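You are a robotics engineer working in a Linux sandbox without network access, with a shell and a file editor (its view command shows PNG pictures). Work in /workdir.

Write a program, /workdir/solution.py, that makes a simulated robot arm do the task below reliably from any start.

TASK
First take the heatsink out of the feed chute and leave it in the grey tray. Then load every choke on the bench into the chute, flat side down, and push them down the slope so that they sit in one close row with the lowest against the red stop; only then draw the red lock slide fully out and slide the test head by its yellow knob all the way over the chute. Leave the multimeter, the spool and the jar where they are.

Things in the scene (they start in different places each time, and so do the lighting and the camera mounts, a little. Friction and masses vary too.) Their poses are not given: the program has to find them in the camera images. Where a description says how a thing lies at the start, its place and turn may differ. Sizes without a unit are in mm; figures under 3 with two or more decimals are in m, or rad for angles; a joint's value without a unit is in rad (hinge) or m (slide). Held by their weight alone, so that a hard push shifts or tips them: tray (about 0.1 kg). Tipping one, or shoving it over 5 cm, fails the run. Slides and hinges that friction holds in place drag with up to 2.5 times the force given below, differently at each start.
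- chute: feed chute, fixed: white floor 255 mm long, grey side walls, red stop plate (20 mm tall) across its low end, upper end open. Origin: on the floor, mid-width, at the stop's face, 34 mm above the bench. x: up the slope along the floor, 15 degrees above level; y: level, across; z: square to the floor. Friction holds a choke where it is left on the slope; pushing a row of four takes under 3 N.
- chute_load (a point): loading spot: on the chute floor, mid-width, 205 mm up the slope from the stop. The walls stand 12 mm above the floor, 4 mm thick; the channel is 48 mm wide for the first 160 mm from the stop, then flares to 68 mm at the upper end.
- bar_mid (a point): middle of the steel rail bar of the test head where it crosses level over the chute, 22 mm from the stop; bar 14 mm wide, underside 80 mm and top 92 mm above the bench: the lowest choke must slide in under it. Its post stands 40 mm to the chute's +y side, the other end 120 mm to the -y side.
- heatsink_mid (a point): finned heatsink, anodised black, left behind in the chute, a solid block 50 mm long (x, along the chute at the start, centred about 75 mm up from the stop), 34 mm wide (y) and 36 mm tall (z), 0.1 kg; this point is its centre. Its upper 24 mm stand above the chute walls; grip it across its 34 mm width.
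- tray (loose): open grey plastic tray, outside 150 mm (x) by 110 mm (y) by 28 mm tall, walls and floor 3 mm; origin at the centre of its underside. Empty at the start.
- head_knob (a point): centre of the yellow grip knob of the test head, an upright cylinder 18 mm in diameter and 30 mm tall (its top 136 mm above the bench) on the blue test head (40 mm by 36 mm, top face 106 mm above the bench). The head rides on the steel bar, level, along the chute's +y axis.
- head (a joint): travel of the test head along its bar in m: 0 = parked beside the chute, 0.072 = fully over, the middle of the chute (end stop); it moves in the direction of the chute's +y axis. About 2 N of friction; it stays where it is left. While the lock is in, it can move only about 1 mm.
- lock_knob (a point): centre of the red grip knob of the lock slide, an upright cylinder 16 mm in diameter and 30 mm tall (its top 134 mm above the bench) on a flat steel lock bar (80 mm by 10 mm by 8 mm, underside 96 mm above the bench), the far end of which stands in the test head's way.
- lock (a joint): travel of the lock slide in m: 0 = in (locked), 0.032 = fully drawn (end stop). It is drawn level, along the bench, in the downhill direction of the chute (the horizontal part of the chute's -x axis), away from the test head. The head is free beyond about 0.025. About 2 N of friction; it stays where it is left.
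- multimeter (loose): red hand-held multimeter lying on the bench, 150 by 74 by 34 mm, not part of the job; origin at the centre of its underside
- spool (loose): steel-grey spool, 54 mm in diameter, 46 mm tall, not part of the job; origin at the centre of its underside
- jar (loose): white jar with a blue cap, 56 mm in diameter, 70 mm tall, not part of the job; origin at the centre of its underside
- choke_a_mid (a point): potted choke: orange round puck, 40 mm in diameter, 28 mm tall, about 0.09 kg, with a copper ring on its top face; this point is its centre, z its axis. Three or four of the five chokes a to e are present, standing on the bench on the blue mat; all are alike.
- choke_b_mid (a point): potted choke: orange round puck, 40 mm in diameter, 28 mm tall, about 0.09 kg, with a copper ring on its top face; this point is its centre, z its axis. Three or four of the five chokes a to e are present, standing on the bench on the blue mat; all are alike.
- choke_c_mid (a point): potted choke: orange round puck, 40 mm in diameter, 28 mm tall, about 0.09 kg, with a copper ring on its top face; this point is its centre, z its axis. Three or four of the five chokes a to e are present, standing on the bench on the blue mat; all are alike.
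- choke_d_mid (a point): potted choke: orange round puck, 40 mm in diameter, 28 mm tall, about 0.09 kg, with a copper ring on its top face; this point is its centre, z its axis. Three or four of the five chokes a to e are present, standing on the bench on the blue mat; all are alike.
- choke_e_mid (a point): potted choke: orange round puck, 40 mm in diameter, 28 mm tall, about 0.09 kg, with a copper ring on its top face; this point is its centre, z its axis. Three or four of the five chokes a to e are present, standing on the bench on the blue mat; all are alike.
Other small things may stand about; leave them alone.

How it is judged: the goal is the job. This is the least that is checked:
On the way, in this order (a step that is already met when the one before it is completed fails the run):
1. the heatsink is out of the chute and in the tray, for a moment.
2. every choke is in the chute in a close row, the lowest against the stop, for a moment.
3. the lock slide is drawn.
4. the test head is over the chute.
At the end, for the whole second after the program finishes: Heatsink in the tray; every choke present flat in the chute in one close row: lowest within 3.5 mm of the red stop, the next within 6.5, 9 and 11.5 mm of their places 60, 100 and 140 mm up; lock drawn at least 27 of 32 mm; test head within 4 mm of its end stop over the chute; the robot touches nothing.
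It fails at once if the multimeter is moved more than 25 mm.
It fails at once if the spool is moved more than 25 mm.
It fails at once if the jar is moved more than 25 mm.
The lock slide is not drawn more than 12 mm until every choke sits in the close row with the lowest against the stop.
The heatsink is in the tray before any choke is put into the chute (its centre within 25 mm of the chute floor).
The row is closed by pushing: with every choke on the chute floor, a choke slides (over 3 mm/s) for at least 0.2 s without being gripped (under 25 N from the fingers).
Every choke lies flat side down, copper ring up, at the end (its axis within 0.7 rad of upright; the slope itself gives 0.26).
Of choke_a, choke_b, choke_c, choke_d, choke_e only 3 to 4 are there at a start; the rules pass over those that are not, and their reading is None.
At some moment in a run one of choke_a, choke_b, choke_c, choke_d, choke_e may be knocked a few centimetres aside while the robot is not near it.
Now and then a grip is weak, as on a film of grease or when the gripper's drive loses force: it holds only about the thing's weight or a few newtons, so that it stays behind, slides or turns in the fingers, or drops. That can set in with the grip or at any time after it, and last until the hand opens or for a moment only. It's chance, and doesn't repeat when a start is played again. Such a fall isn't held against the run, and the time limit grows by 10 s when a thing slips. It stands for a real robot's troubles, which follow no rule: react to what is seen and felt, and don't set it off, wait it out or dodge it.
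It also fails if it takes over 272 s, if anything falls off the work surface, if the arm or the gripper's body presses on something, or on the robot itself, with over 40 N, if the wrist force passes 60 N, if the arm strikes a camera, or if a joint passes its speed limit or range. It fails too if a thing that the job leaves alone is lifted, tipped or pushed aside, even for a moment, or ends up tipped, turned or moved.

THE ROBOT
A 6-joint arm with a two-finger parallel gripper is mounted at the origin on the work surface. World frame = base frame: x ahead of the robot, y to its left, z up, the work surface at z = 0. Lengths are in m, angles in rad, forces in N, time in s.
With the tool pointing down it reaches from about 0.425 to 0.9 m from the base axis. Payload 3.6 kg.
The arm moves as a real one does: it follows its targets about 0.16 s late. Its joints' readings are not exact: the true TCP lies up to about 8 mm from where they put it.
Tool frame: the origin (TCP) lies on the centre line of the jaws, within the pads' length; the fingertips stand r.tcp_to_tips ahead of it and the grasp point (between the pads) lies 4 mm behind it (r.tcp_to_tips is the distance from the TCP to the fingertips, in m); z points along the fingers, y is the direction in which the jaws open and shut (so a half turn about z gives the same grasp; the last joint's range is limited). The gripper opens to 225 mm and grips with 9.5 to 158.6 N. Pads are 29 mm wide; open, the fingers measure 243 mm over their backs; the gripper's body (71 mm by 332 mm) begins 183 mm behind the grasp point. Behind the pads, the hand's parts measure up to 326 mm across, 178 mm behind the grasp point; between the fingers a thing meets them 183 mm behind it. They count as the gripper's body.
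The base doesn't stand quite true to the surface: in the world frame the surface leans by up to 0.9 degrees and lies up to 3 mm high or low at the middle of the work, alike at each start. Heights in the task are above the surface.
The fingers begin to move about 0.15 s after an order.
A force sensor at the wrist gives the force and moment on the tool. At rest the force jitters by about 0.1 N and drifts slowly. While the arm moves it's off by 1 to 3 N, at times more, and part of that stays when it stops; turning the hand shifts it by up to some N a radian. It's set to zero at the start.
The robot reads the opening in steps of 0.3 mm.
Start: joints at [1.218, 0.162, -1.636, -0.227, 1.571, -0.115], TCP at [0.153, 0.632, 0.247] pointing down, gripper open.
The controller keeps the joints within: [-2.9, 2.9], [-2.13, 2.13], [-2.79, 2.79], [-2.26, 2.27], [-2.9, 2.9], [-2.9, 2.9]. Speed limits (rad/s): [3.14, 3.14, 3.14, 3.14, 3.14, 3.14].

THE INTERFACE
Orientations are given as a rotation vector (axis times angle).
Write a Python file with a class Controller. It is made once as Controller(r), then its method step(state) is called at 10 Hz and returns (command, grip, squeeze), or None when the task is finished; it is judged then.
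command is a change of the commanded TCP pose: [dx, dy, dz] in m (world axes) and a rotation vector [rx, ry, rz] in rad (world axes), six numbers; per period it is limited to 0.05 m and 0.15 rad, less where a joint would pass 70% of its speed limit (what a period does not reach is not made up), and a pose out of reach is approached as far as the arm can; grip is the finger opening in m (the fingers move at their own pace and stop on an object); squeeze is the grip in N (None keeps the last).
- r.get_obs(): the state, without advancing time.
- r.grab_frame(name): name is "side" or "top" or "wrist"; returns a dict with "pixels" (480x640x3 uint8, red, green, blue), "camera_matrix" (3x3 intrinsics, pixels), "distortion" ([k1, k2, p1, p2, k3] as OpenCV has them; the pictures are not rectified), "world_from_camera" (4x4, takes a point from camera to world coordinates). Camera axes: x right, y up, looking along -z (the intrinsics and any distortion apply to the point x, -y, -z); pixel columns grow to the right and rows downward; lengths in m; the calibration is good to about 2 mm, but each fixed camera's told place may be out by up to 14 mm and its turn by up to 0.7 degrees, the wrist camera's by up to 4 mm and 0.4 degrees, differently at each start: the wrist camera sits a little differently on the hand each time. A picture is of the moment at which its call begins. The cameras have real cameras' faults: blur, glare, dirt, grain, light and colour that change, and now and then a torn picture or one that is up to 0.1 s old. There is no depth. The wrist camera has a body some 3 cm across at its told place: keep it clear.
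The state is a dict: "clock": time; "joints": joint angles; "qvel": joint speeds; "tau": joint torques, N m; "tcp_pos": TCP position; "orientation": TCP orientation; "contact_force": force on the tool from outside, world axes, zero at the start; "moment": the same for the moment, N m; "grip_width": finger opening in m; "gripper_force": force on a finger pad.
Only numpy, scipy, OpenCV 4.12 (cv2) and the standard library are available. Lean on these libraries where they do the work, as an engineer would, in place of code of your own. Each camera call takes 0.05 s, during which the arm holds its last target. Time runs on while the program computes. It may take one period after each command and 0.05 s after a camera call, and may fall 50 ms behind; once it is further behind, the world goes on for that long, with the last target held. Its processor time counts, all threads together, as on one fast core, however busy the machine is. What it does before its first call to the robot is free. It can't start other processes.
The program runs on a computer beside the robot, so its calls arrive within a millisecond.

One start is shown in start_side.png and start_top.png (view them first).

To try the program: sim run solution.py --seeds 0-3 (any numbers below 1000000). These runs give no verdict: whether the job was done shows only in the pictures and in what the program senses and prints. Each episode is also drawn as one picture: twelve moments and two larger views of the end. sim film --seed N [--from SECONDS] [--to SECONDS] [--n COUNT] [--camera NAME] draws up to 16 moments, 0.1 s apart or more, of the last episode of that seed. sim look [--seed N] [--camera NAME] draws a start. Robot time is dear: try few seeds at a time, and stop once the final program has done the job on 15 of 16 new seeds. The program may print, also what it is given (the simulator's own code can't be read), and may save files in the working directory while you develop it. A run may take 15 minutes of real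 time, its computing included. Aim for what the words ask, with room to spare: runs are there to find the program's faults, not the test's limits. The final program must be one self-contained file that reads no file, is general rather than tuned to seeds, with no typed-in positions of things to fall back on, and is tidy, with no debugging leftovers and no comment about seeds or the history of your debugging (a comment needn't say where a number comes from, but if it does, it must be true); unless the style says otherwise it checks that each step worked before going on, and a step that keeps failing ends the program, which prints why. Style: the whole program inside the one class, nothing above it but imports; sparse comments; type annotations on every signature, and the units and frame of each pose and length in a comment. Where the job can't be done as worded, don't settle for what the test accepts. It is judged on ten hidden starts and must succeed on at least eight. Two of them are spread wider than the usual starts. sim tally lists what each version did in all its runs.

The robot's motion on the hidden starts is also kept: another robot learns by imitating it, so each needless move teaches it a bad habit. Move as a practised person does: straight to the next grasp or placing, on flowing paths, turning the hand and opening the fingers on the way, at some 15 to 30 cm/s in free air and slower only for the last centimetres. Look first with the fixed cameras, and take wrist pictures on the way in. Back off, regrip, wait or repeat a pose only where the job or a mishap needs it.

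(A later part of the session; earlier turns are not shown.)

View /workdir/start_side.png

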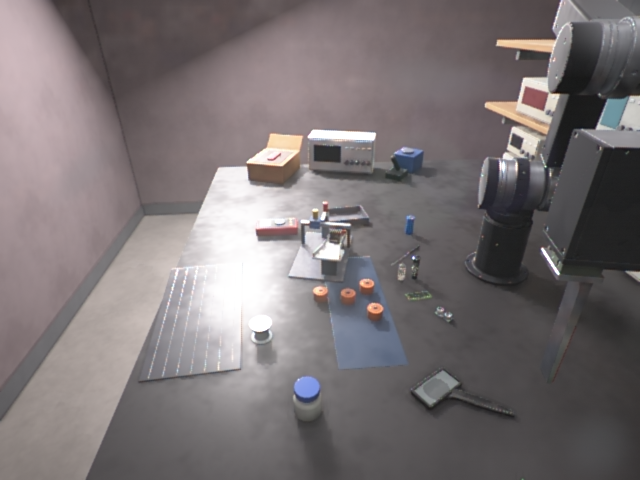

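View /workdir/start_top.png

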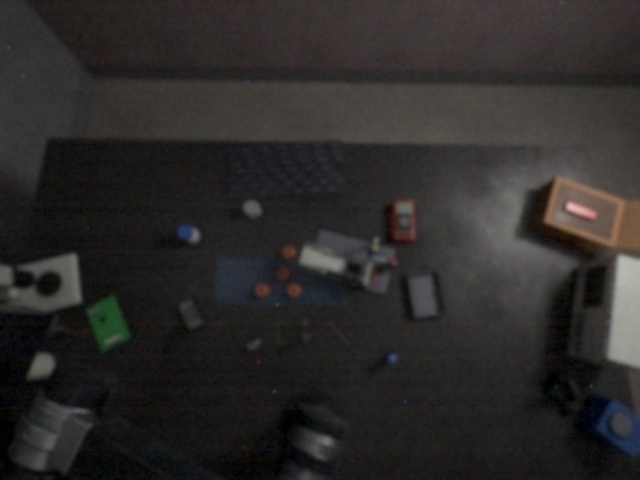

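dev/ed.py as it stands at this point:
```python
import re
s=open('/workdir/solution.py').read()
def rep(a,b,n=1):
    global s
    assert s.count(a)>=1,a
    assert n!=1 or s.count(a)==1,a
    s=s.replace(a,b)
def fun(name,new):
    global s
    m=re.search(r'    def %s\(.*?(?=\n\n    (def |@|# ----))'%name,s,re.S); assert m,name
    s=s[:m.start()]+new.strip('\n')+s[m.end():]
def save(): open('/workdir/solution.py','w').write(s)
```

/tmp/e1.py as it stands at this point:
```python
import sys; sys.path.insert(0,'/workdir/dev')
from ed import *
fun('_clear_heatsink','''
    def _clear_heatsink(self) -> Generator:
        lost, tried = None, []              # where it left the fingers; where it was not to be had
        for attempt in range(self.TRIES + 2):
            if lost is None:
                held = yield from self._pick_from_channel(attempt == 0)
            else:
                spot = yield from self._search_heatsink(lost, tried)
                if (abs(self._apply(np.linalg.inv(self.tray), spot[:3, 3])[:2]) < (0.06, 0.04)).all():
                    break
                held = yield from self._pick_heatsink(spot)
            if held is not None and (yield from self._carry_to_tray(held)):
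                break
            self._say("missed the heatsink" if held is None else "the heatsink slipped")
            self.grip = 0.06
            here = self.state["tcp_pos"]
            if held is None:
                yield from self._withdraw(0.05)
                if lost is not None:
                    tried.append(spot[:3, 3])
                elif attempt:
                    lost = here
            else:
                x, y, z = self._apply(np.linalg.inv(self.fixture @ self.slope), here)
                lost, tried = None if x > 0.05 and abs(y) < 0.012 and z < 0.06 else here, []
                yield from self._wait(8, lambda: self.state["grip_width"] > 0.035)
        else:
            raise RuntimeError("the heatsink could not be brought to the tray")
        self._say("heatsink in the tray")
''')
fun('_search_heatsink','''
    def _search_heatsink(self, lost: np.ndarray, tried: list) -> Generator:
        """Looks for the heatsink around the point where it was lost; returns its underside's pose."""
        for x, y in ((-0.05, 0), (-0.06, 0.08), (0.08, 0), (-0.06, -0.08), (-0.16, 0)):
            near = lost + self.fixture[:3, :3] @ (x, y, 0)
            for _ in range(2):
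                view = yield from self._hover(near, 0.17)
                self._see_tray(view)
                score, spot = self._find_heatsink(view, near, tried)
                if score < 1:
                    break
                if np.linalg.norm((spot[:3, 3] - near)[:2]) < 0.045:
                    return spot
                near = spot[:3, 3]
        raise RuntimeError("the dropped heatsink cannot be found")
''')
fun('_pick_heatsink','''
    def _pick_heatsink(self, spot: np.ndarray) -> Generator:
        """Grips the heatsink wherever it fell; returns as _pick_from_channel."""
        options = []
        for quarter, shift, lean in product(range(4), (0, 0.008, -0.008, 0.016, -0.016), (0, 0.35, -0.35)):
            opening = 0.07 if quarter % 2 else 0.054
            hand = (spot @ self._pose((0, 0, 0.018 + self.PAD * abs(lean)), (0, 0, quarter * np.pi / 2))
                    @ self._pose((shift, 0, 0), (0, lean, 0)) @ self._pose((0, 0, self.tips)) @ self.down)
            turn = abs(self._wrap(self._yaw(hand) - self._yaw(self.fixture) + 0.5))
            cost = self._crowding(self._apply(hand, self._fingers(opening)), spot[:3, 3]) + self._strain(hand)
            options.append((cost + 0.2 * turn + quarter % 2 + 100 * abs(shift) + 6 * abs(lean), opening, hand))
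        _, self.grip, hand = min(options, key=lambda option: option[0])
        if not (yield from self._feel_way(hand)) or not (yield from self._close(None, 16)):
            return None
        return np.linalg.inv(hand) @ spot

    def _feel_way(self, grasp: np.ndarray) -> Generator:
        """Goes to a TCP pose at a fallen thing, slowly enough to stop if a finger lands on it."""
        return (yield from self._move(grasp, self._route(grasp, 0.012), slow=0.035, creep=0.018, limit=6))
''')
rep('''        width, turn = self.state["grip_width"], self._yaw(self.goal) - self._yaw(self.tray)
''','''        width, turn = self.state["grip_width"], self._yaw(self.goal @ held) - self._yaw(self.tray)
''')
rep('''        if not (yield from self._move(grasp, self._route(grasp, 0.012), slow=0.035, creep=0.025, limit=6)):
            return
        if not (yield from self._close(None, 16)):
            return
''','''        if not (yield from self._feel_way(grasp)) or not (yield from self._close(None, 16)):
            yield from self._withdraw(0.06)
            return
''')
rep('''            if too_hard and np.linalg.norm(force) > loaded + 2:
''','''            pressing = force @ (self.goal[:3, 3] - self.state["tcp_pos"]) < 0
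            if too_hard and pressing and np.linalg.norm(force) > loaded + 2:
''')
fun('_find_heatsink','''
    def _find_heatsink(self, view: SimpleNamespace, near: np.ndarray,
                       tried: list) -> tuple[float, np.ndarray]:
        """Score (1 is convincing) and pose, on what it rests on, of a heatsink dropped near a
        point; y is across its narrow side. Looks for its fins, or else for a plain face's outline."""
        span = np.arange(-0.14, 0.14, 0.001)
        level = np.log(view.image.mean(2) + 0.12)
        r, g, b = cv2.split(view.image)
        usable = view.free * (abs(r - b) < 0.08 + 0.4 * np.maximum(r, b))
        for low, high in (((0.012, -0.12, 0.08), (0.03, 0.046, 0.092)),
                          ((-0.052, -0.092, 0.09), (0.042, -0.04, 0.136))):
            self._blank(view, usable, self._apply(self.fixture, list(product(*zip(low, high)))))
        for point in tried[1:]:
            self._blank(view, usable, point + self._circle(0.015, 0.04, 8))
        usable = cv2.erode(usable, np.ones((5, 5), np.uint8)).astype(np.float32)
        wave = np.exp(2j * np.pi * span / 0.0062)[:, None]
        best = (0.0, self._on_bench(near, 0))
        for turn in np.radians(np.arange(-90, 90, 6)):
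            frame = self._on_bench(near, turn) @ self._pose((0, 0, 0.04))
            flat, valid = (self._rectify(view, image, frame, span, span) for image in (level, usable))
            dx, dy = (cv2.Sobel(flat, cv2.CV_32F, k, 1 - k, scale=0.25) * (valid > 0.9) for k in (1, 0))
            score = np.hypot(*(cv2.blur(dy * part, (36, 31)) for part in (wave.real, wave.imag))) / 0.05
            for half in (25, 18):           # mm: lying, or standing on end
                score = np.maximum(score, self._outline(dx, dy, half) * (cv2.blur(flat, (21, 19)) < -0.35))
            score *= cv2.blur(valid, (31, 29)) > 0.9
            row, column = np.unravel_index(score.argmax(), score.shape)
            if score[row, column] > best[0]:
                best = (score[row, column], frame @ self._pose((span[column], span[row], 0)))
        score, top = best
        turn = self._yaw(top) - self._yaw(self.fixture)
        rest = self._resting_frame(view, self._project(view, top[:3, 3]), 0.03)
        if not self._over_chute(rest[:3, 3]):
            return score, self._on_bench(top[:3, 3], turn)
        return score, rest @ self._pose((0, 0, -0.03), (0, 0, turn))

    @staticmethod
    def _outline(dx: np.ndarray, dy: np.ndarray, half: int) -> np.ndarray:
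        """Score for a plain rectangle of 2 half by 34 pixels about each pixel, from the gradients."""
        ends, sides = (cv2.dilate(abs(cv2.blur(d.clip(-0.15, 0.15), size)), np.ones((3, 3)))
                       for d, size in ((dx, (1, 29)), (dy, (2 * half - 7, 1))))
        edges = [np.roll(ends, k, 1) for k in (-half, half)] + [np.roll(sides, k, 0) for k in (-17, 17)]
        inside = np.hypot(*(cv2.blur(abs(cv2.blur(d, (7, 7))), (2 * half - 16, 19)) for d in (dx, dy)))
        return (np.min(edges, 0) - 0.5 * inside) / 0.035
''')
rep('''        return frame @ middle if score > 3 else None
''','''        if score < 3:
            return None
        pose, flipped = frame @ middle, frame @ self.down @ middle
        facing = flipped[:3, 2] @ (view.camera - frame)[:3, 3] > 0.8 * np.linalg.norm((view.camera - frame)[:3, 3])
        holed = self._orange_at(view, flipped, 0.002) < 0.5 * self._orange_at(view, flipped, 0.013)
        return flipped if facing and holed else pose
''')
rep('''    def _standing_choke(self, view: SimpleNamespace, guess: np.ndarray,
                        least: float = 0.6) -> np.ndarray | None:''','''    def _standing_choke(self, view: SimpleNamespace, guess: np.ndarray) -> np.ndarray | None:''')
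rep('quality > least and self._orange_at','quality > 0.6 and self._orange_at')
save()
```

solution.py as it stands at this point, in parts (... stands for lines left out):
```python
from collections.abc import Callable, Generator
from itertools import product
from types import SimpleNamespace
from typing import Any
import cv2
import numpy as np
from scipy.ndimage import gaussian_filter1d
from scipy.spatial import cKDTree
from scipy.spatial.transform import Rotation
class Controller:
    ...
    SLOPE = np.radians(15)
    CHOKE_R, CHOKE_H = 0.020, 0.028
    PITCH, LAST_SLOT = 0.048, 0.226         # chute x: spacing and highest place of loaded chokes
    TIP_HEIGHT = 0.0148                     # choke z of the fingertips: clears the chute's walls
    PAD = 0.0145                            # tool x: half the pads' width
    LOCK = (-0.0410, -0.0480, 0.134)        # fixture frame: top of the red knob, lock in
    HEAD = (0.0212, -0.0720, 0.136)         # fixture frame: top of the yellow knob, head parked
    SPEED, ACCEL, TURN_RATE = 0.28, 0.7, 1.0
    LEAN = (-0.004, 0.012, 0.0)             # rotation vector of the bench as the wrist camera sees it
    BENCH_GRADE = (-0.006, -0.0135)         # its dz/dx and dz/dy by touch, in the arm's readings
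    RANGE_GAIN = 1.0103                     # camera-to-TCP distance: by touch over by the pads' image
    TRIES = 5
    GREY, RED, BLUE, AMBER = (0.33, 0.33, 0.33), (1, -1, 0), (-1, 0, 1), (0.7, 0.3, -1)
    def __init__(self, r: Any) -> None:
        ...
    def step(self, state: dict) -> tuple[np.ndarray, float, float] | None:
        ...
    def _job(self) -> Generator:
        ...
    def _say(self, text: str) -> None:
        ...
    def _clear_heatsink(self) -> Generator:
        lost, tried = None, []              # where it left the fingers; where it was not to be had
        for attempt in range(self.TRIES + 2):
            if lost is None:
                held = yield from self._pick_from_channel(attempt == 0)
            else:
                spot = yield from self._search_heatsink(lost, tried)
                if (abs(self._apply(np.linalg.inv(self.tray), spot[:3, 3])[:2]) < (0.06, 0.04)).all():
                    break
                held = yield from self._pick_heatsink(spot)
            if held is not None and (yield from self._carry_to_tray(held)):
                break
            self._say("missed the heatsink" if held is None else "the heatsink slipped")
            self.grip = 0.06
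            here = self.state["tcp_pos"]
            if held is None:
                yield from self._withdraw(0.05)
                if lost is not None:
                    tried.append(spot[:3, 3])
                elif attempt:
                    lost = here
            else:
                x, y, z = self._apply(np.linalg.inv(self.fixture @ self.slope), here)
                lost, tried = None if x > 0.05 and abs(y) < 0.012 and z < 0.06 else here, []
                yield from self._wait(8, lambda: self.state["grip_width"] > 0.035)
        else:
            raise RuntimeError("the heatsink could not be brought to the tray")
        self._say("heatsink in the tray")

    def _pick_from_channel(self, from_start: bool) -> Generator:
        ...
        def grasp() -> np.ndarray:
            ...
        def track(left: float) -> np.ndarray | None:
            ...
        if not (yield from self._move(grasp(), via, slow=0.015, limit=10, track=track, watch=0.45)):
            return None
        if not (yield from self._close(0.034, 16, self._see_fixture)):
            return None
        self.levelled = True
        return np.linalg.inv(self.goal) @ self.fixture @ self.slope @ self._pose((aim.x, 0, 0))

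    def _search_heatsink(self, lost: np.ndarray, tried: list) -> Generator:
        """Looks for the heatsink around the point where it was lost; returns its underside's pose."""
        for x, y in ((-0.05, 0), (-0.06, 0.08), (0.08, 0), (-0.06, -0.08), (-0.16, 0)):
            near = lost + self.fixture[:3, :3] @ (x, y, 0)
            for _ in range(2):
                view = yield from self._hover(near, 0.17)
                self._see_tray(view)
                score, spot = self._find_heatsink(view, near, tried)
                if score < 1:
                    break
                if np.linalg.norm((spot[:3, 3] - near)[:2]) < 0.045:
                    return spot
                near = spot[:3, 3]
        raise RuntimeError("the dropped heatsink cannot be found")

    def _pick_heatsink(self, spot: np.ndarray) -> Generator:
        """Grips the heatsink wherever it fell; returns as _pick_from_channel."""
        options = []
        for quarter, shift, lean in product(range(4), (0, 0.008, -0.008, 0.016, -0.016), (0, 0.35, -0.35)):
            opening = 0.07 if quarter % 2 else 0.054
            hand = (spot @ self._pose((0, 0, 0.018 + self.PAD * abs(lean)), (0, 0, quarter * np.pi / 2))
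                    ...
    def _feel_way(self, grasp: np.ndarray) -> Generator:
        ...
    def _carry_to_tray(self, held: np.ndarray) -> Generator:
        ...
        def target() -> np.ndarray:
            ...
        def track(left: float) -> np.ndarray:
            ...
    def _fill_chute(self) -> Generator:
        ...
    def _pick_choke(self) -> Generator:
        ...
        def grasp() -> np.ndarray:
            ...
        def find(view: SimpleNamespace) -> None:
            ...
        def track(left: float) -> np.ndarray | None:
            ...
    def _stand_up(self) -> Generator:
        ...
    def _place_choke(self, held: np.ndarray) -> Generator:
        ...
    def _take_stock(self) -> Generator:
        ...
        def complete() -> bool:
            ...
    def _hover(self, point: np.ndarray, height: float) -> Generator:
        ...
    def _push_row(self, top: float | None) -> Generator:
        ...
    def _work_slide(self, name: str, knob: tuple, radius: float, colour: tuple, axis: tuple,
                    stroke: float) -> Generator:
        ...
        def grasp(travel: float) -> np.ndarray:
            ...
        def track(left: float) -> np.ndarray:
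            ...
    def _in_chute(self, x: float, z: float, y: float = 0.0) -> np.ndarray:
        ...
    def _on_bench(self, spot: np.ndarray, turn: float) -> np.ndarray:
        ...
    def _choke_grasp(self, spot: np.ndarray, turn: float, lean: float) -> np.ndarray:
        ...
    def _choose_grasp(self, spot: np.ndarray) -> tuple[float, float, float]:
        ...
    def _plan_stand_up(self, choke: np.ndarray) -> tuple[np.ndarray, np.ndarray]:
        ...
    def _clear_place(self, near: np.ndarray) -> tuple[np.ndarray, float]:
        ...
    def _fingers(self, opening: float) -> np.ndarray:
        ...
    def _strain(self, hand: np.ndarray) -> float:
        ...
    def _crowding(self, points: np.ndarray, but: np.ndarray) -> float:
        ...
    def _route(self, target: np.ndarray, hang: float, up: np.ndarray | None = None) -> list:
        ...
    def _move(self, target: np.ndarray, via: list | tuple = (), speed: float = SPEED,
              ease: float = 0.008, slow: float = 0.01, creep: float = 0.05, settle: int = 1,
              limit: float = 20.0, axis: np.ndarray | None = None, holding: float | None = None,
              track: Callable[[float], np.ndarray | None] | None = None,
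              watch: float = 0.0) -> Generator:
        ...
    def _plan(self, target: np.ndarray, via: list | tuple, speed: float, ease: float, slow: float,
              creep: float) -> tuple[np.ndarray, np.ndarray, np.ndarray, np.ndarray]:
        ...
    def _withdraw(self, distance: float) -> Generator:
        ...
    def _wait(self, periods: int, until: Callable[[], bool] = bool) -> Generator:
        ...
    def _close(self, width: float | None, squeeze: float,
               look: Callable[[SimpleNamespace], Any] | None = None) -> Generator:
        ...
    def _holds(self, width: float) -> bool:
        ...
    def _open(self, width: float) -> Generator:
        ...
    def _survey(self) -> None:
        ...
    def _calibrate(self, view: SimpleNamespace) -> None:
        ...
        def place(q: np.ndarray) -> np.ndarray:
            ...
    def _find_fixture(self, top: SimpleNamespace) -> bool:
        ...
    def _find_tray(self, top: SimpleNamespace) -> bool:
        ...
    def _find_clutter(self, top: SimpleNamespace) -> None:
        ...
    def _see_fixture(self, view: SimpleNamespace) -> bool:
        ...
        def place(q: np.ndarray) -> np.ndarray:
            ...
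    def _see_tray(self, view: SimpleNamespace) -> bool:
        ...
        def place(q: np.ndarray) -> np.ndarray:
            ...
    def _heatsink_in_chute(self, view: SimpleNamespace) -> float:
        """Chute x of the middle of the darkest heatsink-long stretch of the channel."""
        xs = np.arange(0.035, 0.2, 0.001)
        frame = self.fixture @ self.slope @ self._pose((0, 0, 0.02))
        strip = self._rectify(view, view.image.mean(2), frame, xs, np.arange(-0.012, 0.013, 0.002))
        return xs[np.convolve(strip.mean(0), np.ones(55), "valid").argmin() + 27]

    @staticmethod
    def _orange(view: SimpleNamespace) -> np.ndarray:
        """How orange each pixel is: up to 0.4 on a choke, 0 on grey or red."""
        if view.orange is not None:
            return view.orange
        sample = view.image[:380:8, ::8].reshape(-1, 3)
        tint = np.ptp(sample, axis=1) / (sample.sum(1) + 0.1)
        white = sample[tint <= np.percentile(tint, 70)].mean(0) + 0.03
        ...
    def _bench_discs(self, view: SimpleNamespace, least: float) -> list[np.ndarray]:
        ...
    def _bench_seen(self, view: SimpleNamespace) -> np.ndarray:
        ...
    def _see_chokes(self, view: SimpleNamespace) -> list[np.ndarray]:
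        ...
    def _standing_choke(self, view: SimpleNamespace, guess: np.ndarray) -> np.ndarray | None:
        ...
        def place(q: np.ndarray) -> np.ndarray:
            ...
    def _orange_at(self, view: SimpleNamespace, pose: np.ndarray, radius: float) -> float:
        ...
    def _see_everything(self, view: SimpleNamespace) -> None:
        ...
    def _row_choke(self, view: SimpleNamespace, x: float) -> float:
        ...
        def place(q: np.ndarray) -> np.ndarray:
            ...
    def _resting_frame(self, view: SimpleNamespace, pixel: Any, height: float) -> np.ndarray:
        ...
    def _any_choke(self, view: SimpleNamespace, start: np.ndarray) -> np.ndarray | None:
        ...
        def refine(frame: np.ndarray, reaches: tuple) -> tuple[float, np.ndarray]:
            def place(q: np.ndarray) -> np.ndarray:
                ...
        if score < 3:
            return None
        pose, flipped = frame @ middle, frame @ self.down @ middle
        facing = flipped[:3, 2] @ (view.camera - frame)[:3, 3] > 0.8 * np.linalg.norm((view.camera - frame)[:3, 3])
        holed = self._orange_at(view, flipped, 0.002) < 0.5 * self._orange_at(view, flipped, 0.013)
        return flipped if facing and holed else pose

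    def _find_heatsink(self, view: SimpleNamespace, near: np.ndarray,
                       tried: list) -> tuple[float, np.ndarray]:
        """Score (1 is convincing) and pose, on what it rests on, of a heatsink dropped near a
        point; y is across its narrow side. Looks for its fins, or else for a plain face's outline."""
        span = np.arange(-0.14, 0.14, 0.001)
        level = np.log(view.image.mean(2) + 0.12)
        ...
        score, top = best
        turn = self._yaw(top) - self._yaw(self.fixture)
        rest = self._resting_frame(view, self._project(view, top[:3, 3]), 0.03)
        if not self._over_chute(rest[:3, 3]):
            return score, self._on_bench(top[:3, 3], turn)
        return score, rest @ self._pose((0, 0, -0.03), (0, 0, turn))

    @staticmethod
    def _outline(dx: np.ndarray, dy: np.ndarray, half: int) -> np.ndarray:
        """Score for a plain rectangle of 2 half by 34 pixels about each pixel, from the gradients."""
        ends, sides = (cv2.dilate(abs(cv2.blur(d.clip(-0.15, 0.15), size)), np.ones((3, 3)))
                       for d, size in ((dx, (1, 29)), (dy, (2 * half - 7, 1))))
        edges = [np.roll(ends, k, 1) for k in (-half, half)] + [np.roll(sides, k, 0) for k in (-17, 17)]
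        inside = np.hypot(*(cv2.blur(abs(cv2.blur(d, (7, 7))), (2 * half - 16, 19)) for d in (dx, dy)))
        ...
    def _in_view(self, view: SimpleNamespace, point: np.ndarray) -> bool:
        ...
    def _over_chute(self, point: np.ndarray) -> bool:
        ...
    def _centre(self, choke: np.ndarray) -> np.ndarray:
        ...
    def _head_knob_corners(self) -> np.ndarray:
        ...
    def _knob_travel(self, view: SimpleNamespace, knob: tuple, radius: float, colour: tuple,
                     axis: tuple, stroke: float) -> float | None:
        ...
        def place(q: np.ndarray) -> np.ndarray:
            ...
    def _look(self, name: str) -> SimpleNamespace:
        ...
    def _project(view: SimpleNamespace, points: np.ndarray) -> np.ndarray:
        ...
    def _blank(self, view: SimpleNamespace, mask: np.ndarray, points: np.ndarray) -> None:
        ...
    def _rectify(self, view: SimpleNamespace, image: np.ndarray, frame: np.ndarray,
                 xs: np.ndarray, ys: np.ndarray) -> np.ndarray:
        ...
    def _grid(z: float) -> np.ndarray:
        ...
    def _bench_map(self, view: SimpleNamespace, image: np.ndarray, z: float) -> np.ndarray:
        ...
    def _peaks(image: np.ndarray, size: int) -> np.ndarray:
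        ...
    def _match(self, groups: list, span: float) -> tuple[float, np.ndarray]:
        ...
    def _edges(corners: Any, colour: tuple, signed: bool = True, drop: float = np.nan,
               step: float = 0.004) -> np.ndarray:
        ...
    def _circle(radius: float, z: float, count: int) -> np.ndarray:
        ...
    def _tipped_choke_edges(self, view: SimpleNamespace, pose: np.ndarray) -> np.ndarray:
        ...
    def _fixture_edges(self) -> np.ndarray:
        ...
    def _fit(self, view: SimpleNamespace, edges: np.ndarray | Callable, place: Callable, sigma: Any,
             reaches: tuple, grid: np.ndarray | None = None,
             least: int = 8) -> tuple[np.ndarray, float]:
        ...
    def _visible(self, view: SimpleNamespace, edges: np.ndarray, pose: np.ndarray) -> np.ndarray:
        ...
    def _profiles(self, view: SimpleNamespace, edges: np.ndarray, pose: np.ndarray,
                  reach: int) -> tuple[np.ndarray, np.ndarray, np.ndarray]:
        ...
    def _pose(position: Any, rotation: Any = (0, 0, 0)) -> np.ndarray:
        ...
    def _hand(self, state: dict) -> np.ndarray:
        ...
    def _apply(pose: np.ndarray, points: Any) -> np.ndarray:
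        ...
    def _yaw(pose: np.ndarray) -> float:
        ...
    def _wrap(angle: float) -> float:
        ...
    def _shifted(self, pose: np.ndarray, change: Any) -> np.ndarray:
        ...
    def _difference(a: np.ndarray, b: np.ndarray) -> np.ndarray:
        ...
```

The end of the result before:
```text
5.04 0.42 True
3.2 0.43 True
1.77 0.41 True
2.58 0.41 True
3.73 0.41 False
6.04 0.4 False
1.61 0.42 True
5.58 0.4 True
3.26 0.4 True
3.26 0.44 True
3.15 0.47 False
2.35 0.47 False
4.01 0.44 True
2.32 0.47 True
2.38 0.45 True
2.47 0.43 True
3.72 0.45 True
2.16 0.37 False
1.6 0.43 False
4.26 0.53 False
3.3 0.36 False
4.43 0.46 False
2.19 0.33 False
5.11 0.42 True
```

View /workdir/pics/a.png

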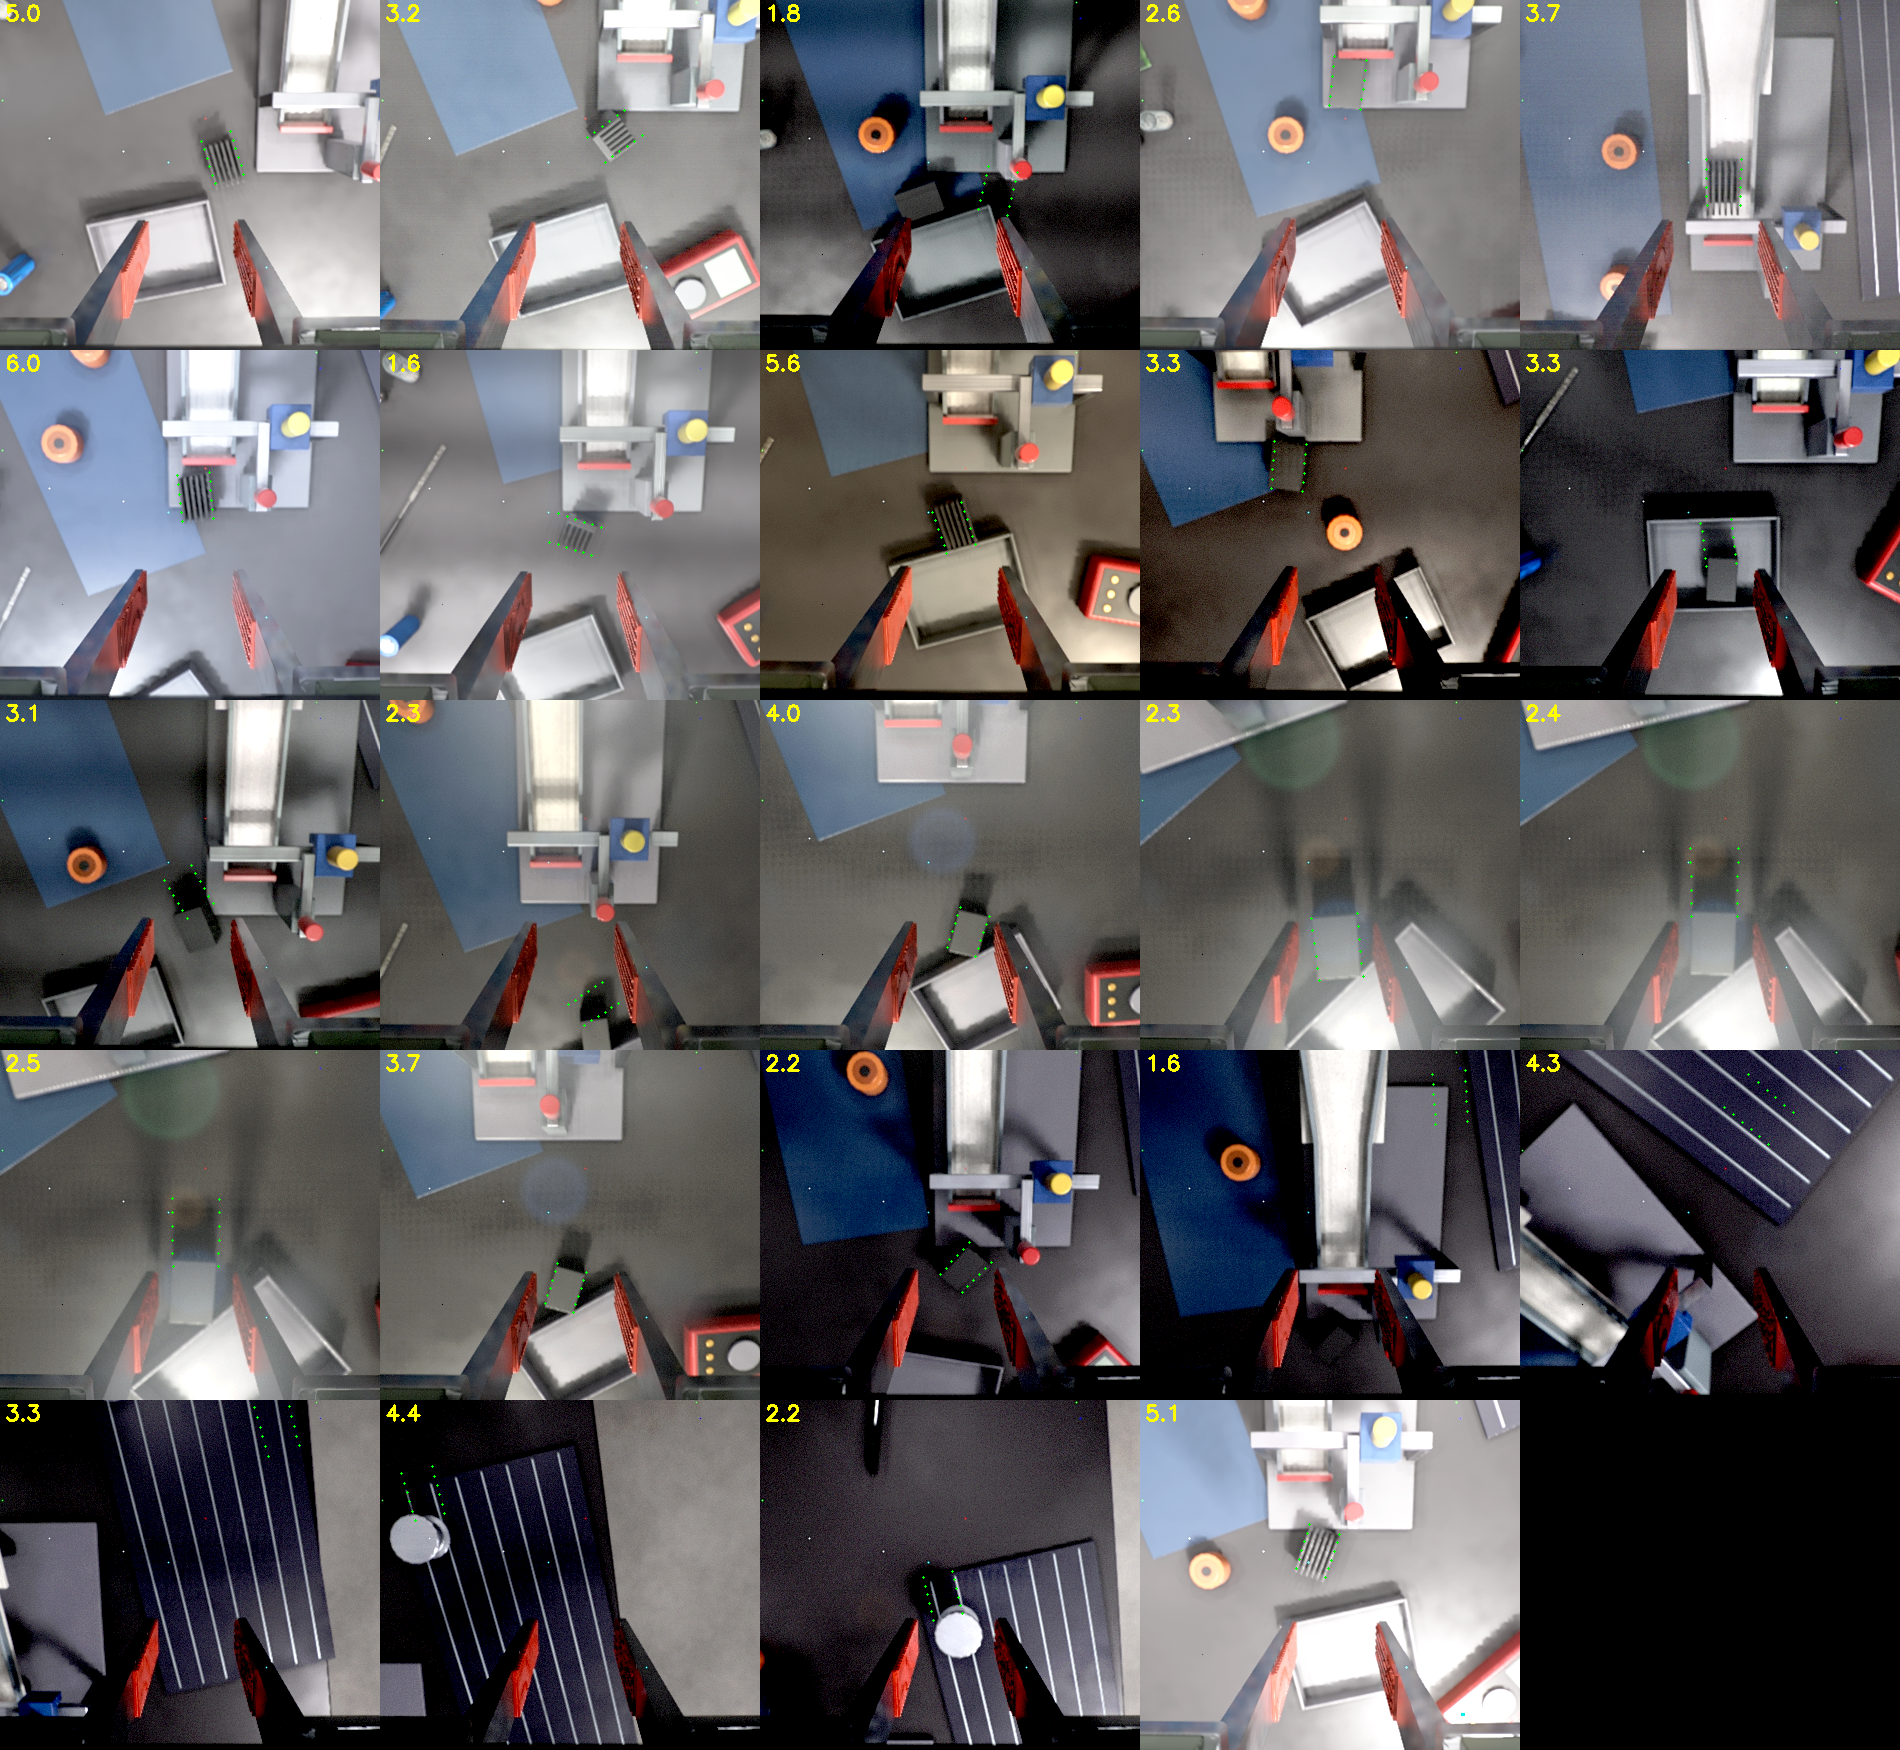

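```bash
cd /workdir; cat > /tmp/e2.py <<'EOF'
import sys; sys.path.insert(0,'/workdir/dev')
from ed import *
fun('_search_heatsink','''
    def _search_heatsink(self, lost: np.ndarray, tried: list) -> Generator:
        """Looks for the heatsink around the point where it was lost; returns its underside's pose."""
        self.grip = 0.11
        views, best = [], (1.0, None)
        for x, y in ((-0.02, 0), (-0.09, 0.01), (-0.16, 0), (-0.12, 0.08), (-0.04, 0.08), (0.05, 0.02),
                     (0, -0.06), (-0.08, -0.06)):
            near = lost + self.fixture[:3, :3] @ (x, y, 0)
            views.append((yield from self._hover(near, 0.17)))
            self._see_tray(views[-1])
            if len(views) > 1:
                best = max(best, self._find_heatsink(views[-2:], near, tried), key=lambda find: find[0])
            if best[0] > 2 - 0.15 * len(views) and best[1] is not None:
                return best[1]
        raise RuntimeError("the dropped heatsink cannot be found")
''')
fun('_find_heatsink','''
    def _find_heatsink(self, views: list, near: np.ndarray, tried: list) -> tuple[float, np.ndarray]:
        """Score (2 is convincing) and underside pose of a heatsink dropped near a point; y is across
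        its narrow side. Its top face must show in both views, which rules out flat things and shadows."""
        span = np.arange(-0.135, 0.135, 0.001)
        maps = [self._heatsink_maps(view, tried) for view in views]
        bench, chute = self._on_bench(near, 0), self.fixture @ self.slope @ self._pose((0.14, 0, 0))
        rests = [(bench, 0.038, 25), (bench, 0.053, 18)]
        rests += [(chute, 0.037, 25)] * all(self._in_view(view, self._apply(chute, (-0.06, 0, 0))) for view in views)
        best = (0.0, bench)
        for (floor, height, half), turn in product(rests, np.radians(np.arange(-90, 90, 7.5))):
            frame = floor @ self._pose((0, 0, height), (0, 0, turn))
            score = np.min([self._top_face(*(self._rectify(view, image, frame, span, span) for image in images), half)
                            for view, images in zip(views, maps)], 0)
            score = cv2.GaussianBlur(score, (0, 0), 1)
            row, column = np.unravel_index(score.argmax(), score.shape)
            spot = frame @ self._pose((span[column], span[row], -height))
            if score[row, column] > best[0]:
                if floor is bench:
                    best = (score[row, column], self._on_bench(spot[:3, 3], turn))
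                elif self._over_chute(self._apply(spot, (0, 0, 0.01))):
                    best = (score[row, column], spot)
        return best

    def _heatsink_maps(self, view: SimpleNamespace, tried: list) -> tuple[np.ndarray, np.ndarray]:
        """Log brightness of a picture, and the mask of where a heatsink could show in it."""
        r, g, b = cv2.split(view.image)
        usable = view.free * (r - b < 0.08 + 0.4 * r)
        for low, high in (((0.012, -0.12, 0.08), (0.03, 0.046, 0.092)),
                          ((0, -0.092, 0.09), (0.042, -0.05, 0.136))):
            self._blank(view, usable, self._apply(self.fixture, list(product(*zip(low, high)))))
        for point in tried[1:]:
            self._blank(view, usable, point + self._circle(0.015, 0.04, 8))
        return np.log((r + g + b) / 3 + 0.12), np.float32(cv2.erode(usable, np.ones((5, 5), np.uint8)))
''')
rep('''    @staticmethod
    def _outline(''','''    @staticmethod
    def _top_face(''')
fun('_top_face','''
    def _top_face(level: np.ndarray, valid: np.ndarray, half: int) -> np.ndarray:
        """Score, on maps of 1 mm a pixel, for fins or a plain dark face of 2 half by 34 mm."""
        dx, dy = (cv2.Sobel(level, cv2.CV_32F, k, 1 - k, scale=0.25) * (valid > 0.9) for k in (1, 0))
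        phase = np.float32(2 * np.pi / 6.2 * np.arange(len(level)))[:, None]
        fins = np.hypot(*(cv2.blur(dy * wave(phase), (2 * half - 8, 31)) for wave in (np.cos, np.sin)))
        ends, sides = (cv2.dilate(abs(cv2.blur(d.clip(-0.15, 0.15), size)), np.ones((4, 4)))
                       for d, size in ((dx, (1, 29)), (dy, (2 * half - 7, 1))))
        edges = [np.roll(ends, k, 1) for k in (-half, half)] + [np.roll(sides, k, 0) for k in (-17, 17)]
        inside = np.hypot(*(cv2.blur(abs(cv2.blur(d, (7, 7))), (2 * half - 16, 19)) for d in (dx, dy)))
        plain = (np.min(edges, 0) - 0.5 * inside) * (cv2.blur(level, (21, 19)) < -0.35)
        return np.maximum(fins / 0.05, plain / 0.035) * (cv2.blur(valid, (31, 29)) > 0.9)
''')
save()
EOF
python3 /tmp/e2.py; sed -i "s/def _find_heatsink(s,v,n):/def _find_heatsink(s,v,n,t):/; s/Base._find_heatsink(s,v,n); s.frames\[-1\]\['tag'\]=\[\]/Base._find_heatsink(s,v,n,t); s.frames[-1]['tag']=[]; s.frames[-1]['sink']=(r,n)/" dev/wrap.txt
cat solution.py dev/wrap.txt dev/drop.txt > dev/drop.py; sim run dev/drop.py --seeds 30-35
```

```text
seed 30: ran (78.22 s, 1.92 s of it while the program computed)
  peaks (forces smoothed over 0.04 s; joint_speed as a share of its limit): {'wrist_N': 24.72, 'joint_speed': 0.47}
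  printed:
      0.0 s  found the chute, the tray and 4 chokes
    forced drop 5.8
      6.2 s  the heatsink slipped at [-88.  27. 143.] g [16, 16, 16, 16, 16, 16, 16, 16, 16, 16, 16, 0]
       8.3 sink 4.3 [-84.  26.   1.]
     16.1 s  heatsink in the tray
     21.2 s  choke 1 of 4 in the chute
    forced drop 24.4
     24.7 s  a choke slipped at [111.  62. 147.] g [14, 14, 14, 14, 14, 14, 14, 14, 14, 14, 14, 0]
       25.0 row [0.083] askew [(90, [167.0, 111.0, 21.0])] bench 2
       26.5 row [0.083] askew [(93, [208.0, 182.0, 18.0])] bench 2
     26.5 s  a choke lies tipped by 93 degrees
       35.9 row [0.083] askew [(86, [219.0, 124.0, 17.0])] bench 2
       38.1 row [0.083] askew [(99, [220.0, 126.0, 18.0])] bench 2
     38.1 s  a choke lies tipped by 100 degrees
       51.1 row [0.083] askew [] bench 3
     55.4 s  choke 2 of 4 in the chute
     60.7 s  choke 3 of 4 in the chute
     65.9 s  choke 4 of 4 in the chute
     69.2 s  row closed at [171.8  -0.3  20. ]
     72.7 s  lock at its end stop at [-73.  -48.7 118.8]
     76.2 s  head at its end stop at [ 21.7   0.3 121.9]
     76.9 s  done
    log 224563338
seed 31: stopped at 17.07 s: the force at the wrist passed 60 N (17.07 s, 2.92 s of it while the program computed)
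  peaks (forces smoothed over 0.04 s; joint_speed as a share of its limit): {'wrist_N': 62.42, 'joint_speed': 0.36}
  printed:
      0.0 s  found the chute, the tray and 3 chokes
    forced drop 6.1
      6.4 s  the heatsink slipped at [-80.  53. 142.] g [16, 16, 16, 16, 16, 16, 16, 16, 16, 16, 16, 0]
       8.5 sink 1.4 [-47. 104.   0.]
       10.7 sink 1.4 [-183.  112.    1.]
       12.9 sink 1.7 [-66.  99.   1.]
     17.0 s  missed the heatsink
    log 224563249 17.025 [-27.48196345   9.87253231  50.09376362]
seed 32: ran (66.4 s, 1.75 s of it while the program computed)
  peaks (forces smoothed over 0.04 s; joint_speed as a share of its limit): {'wrist_N': 25.61, 'joint_speed': 0.46}
  printed:
      0.0 s  found the chute, the tray and 4 chokes
    forced drop 6.9
      7.2 s  the heatsink slipped at [-72. 169.  52.] g [16, 16, 16, 16, 16, 16, 16, 16, 16, 16, 16, 0]
       9.7 sink 5.0 [-73. 173.  -0.]
      9.7 s  heatsink in the tray
    forced drop 17.2
     17.5 s  a choke slipped at [ 95.  38. 160.] g [14, 14, 14, 14, 14, 14, 14, 14, 14, 14, 14, 0]
       17.8 row [] askew [(156, [25.0, 151.0, 21.0])] bench 3
       19.3 row [] askew [(82, [73.0, 209.0, 19.0])] bench 3
     19.3 s  a choke lies tipped by 82 degrees
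       32.6 row [] askew [] bench 4
     36.8 s  choke 1 of 4 in the chute
     41.9 s  choke 2 of 4 in the chute
     48.8 s  choke 3 of 4 in the chute
     54.3 s  choke 4 of 4 in the chute
     57.5 s  row closed at [174.7  -0.4  18.8]
     60.9 s  lock at its end stop at [-73.  -48.5 121.6]
     64.4 s  head at its end stop at [ 21.7   0.4 122.2]
     65.1 s  done
    log 224563284
seed 33: ran (50.11 s, 1.26 s of it while the program computed)
  peaks (forces smoothed over 0.04 s; joint_speed as a share of its limit): {'wrist_N': 24.29, 'joint_speed': 0.44}
  printed:
      0.0 s  found the chute, the tray and 4 chokes
    forced drop 6.2
      6.5 s  the heatsink slipped at [-64. -11. 186.] g [16, 16, 16, 16, 16, 16, 16, 16, 16, 16, 16, 0]
       8.5 sink 7.1 [-78. -20.   2.]
     16.7 s  heatsink in the tray
     21.8 s  choke 1 of 4 in the chute
     26.5 s  choke 2 of 4 in the chute
     33.0 s  choke 3 of 4 in the chute
     37.8 s  choke 4 of 4 in the chute
     41.3 s  row closed at [172.6  -0.5  20.2]
     44.6 s  lock at its end stop at [-72.  -49.1 121.7]
     48.1 s  head at its end stop at [ 21.4   0.3 122. ]
     48.8 s  done
    log 224563409
seed 34: ran (63.46 s, 1.71 s of it while the program computed)
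  peaks (forces smoothed over 0.04 s; joint_speed as a share of its limit): {'wrist_N': 24.55, 'joint_speed': 0.46}
  printed:
      0.0 s  found the chute, the tray and 4 chokes
    forced drop 5.8
      6.0 s  the heatsink slipped at [-69. -16. 187.] g [16, 16, 16, 16, 16, 16, 16, 16, 16, 16, 16, 0]
       8.0 sink 4.9 [-119.  -26.    2.]
     14.8 s  heatsink in the tray
     19.2 s  choke 1 of 4 in the chute
     24.1 s  choke 2 of 4 in the chute
    forced drop 27.3
     27.6 s  a choke slipped at [121.  32. 155.] g [14, 14, 14, 14, 14, 14, 14, 14, 14, 14, 14, 0]
       27.9 row [0.083 0.13 ] askew [] bench 1
       29.1 row [0.084 0.129] askew [(88, [127.0, 96.0, 20.0])] bench 1
       30.5 row [0.084 0.129] askew [(88, [126.0, 95.0, 19.0])] bench 1
     30.5 s  a choke lies tipped by 88 degrees
       41.1 row [0.084 0.129] askew [] bench 2
     45.2 s  choke 3 of 4 in the chute
     51.3 s  choke 4 of 4 in the chute
     54.6 s  row closed at [171.9  -0.6  20.2]
     57.9 s  lock at its end stop at [-72.8 -48.5 121.4]
     61.5 s  head at its end stop at [ 21.4   0.6 122.2]
     62.2 s  done
    log 224584621
seed 35: ran (39.09 s, 10.79 s of it while the program computed)
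  peaks (forces smoothed over 0.04 s; joint_speed as a share of its limit): {'wrist_N': 36.74, 'joint_speed': 0.35}
  printed:
      0.0 s  found the chute, the tray and 4 chokes
    forced drop 5.8
      6.1 s  the heatsink slipped at [-80.  54. 141.] g [16, 16, 16, 16, 16, 16, 16, 16, 16, 16, 16, 0]
       8.1 sink 0.7 [-63.  84.   1.]
       10.2 sink 0.6 [-193.   84.    2.]
       12.0 sink 0.8 [-61.  78.   1.]
       13.8 sink 1.1 [-20.  76.   1.]
       15.7 sink 1.2 [-14.  74.   1.]
     19.8 s  missed the heatsink
    log 224620025 19.85 [-13.15889942  13.43599884  31.11669211]
       23.9 sink 0.7 [-62.  77.   1.]
       26.1 sink 0.9 [-71.  74.   1.]
       28.0 sink 0.9 [-172.  153.    1.]
       29.8 sink 1.0 [-63.  85.   1.]
       31.6 sink 1.0 [-14.  72.   1.]
       34.3 sink 0.8 [-13.  69.   1.]
       36.8 sink 0.7 [-40.  55.   1.]
    Giving up at 36.8 s: the dropped heatsink cannot be found
    log 224620025
seed 30 drawn, picture: /workdir/pics/film_52_30.png
seed 31 drawn, picture: /workdir/pics/film_52_31.png
seed 32 drawn, picture: /workdir/pics/film_52_32.png
seed 33 drawn, picture: /workdir/pics/film_52_33.png
seed 34 drawn, picture: /workdir/pics/film_52_34.png
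seed 35 drawn, picture: /workdir/pics/film_52_35.png
6 run
```

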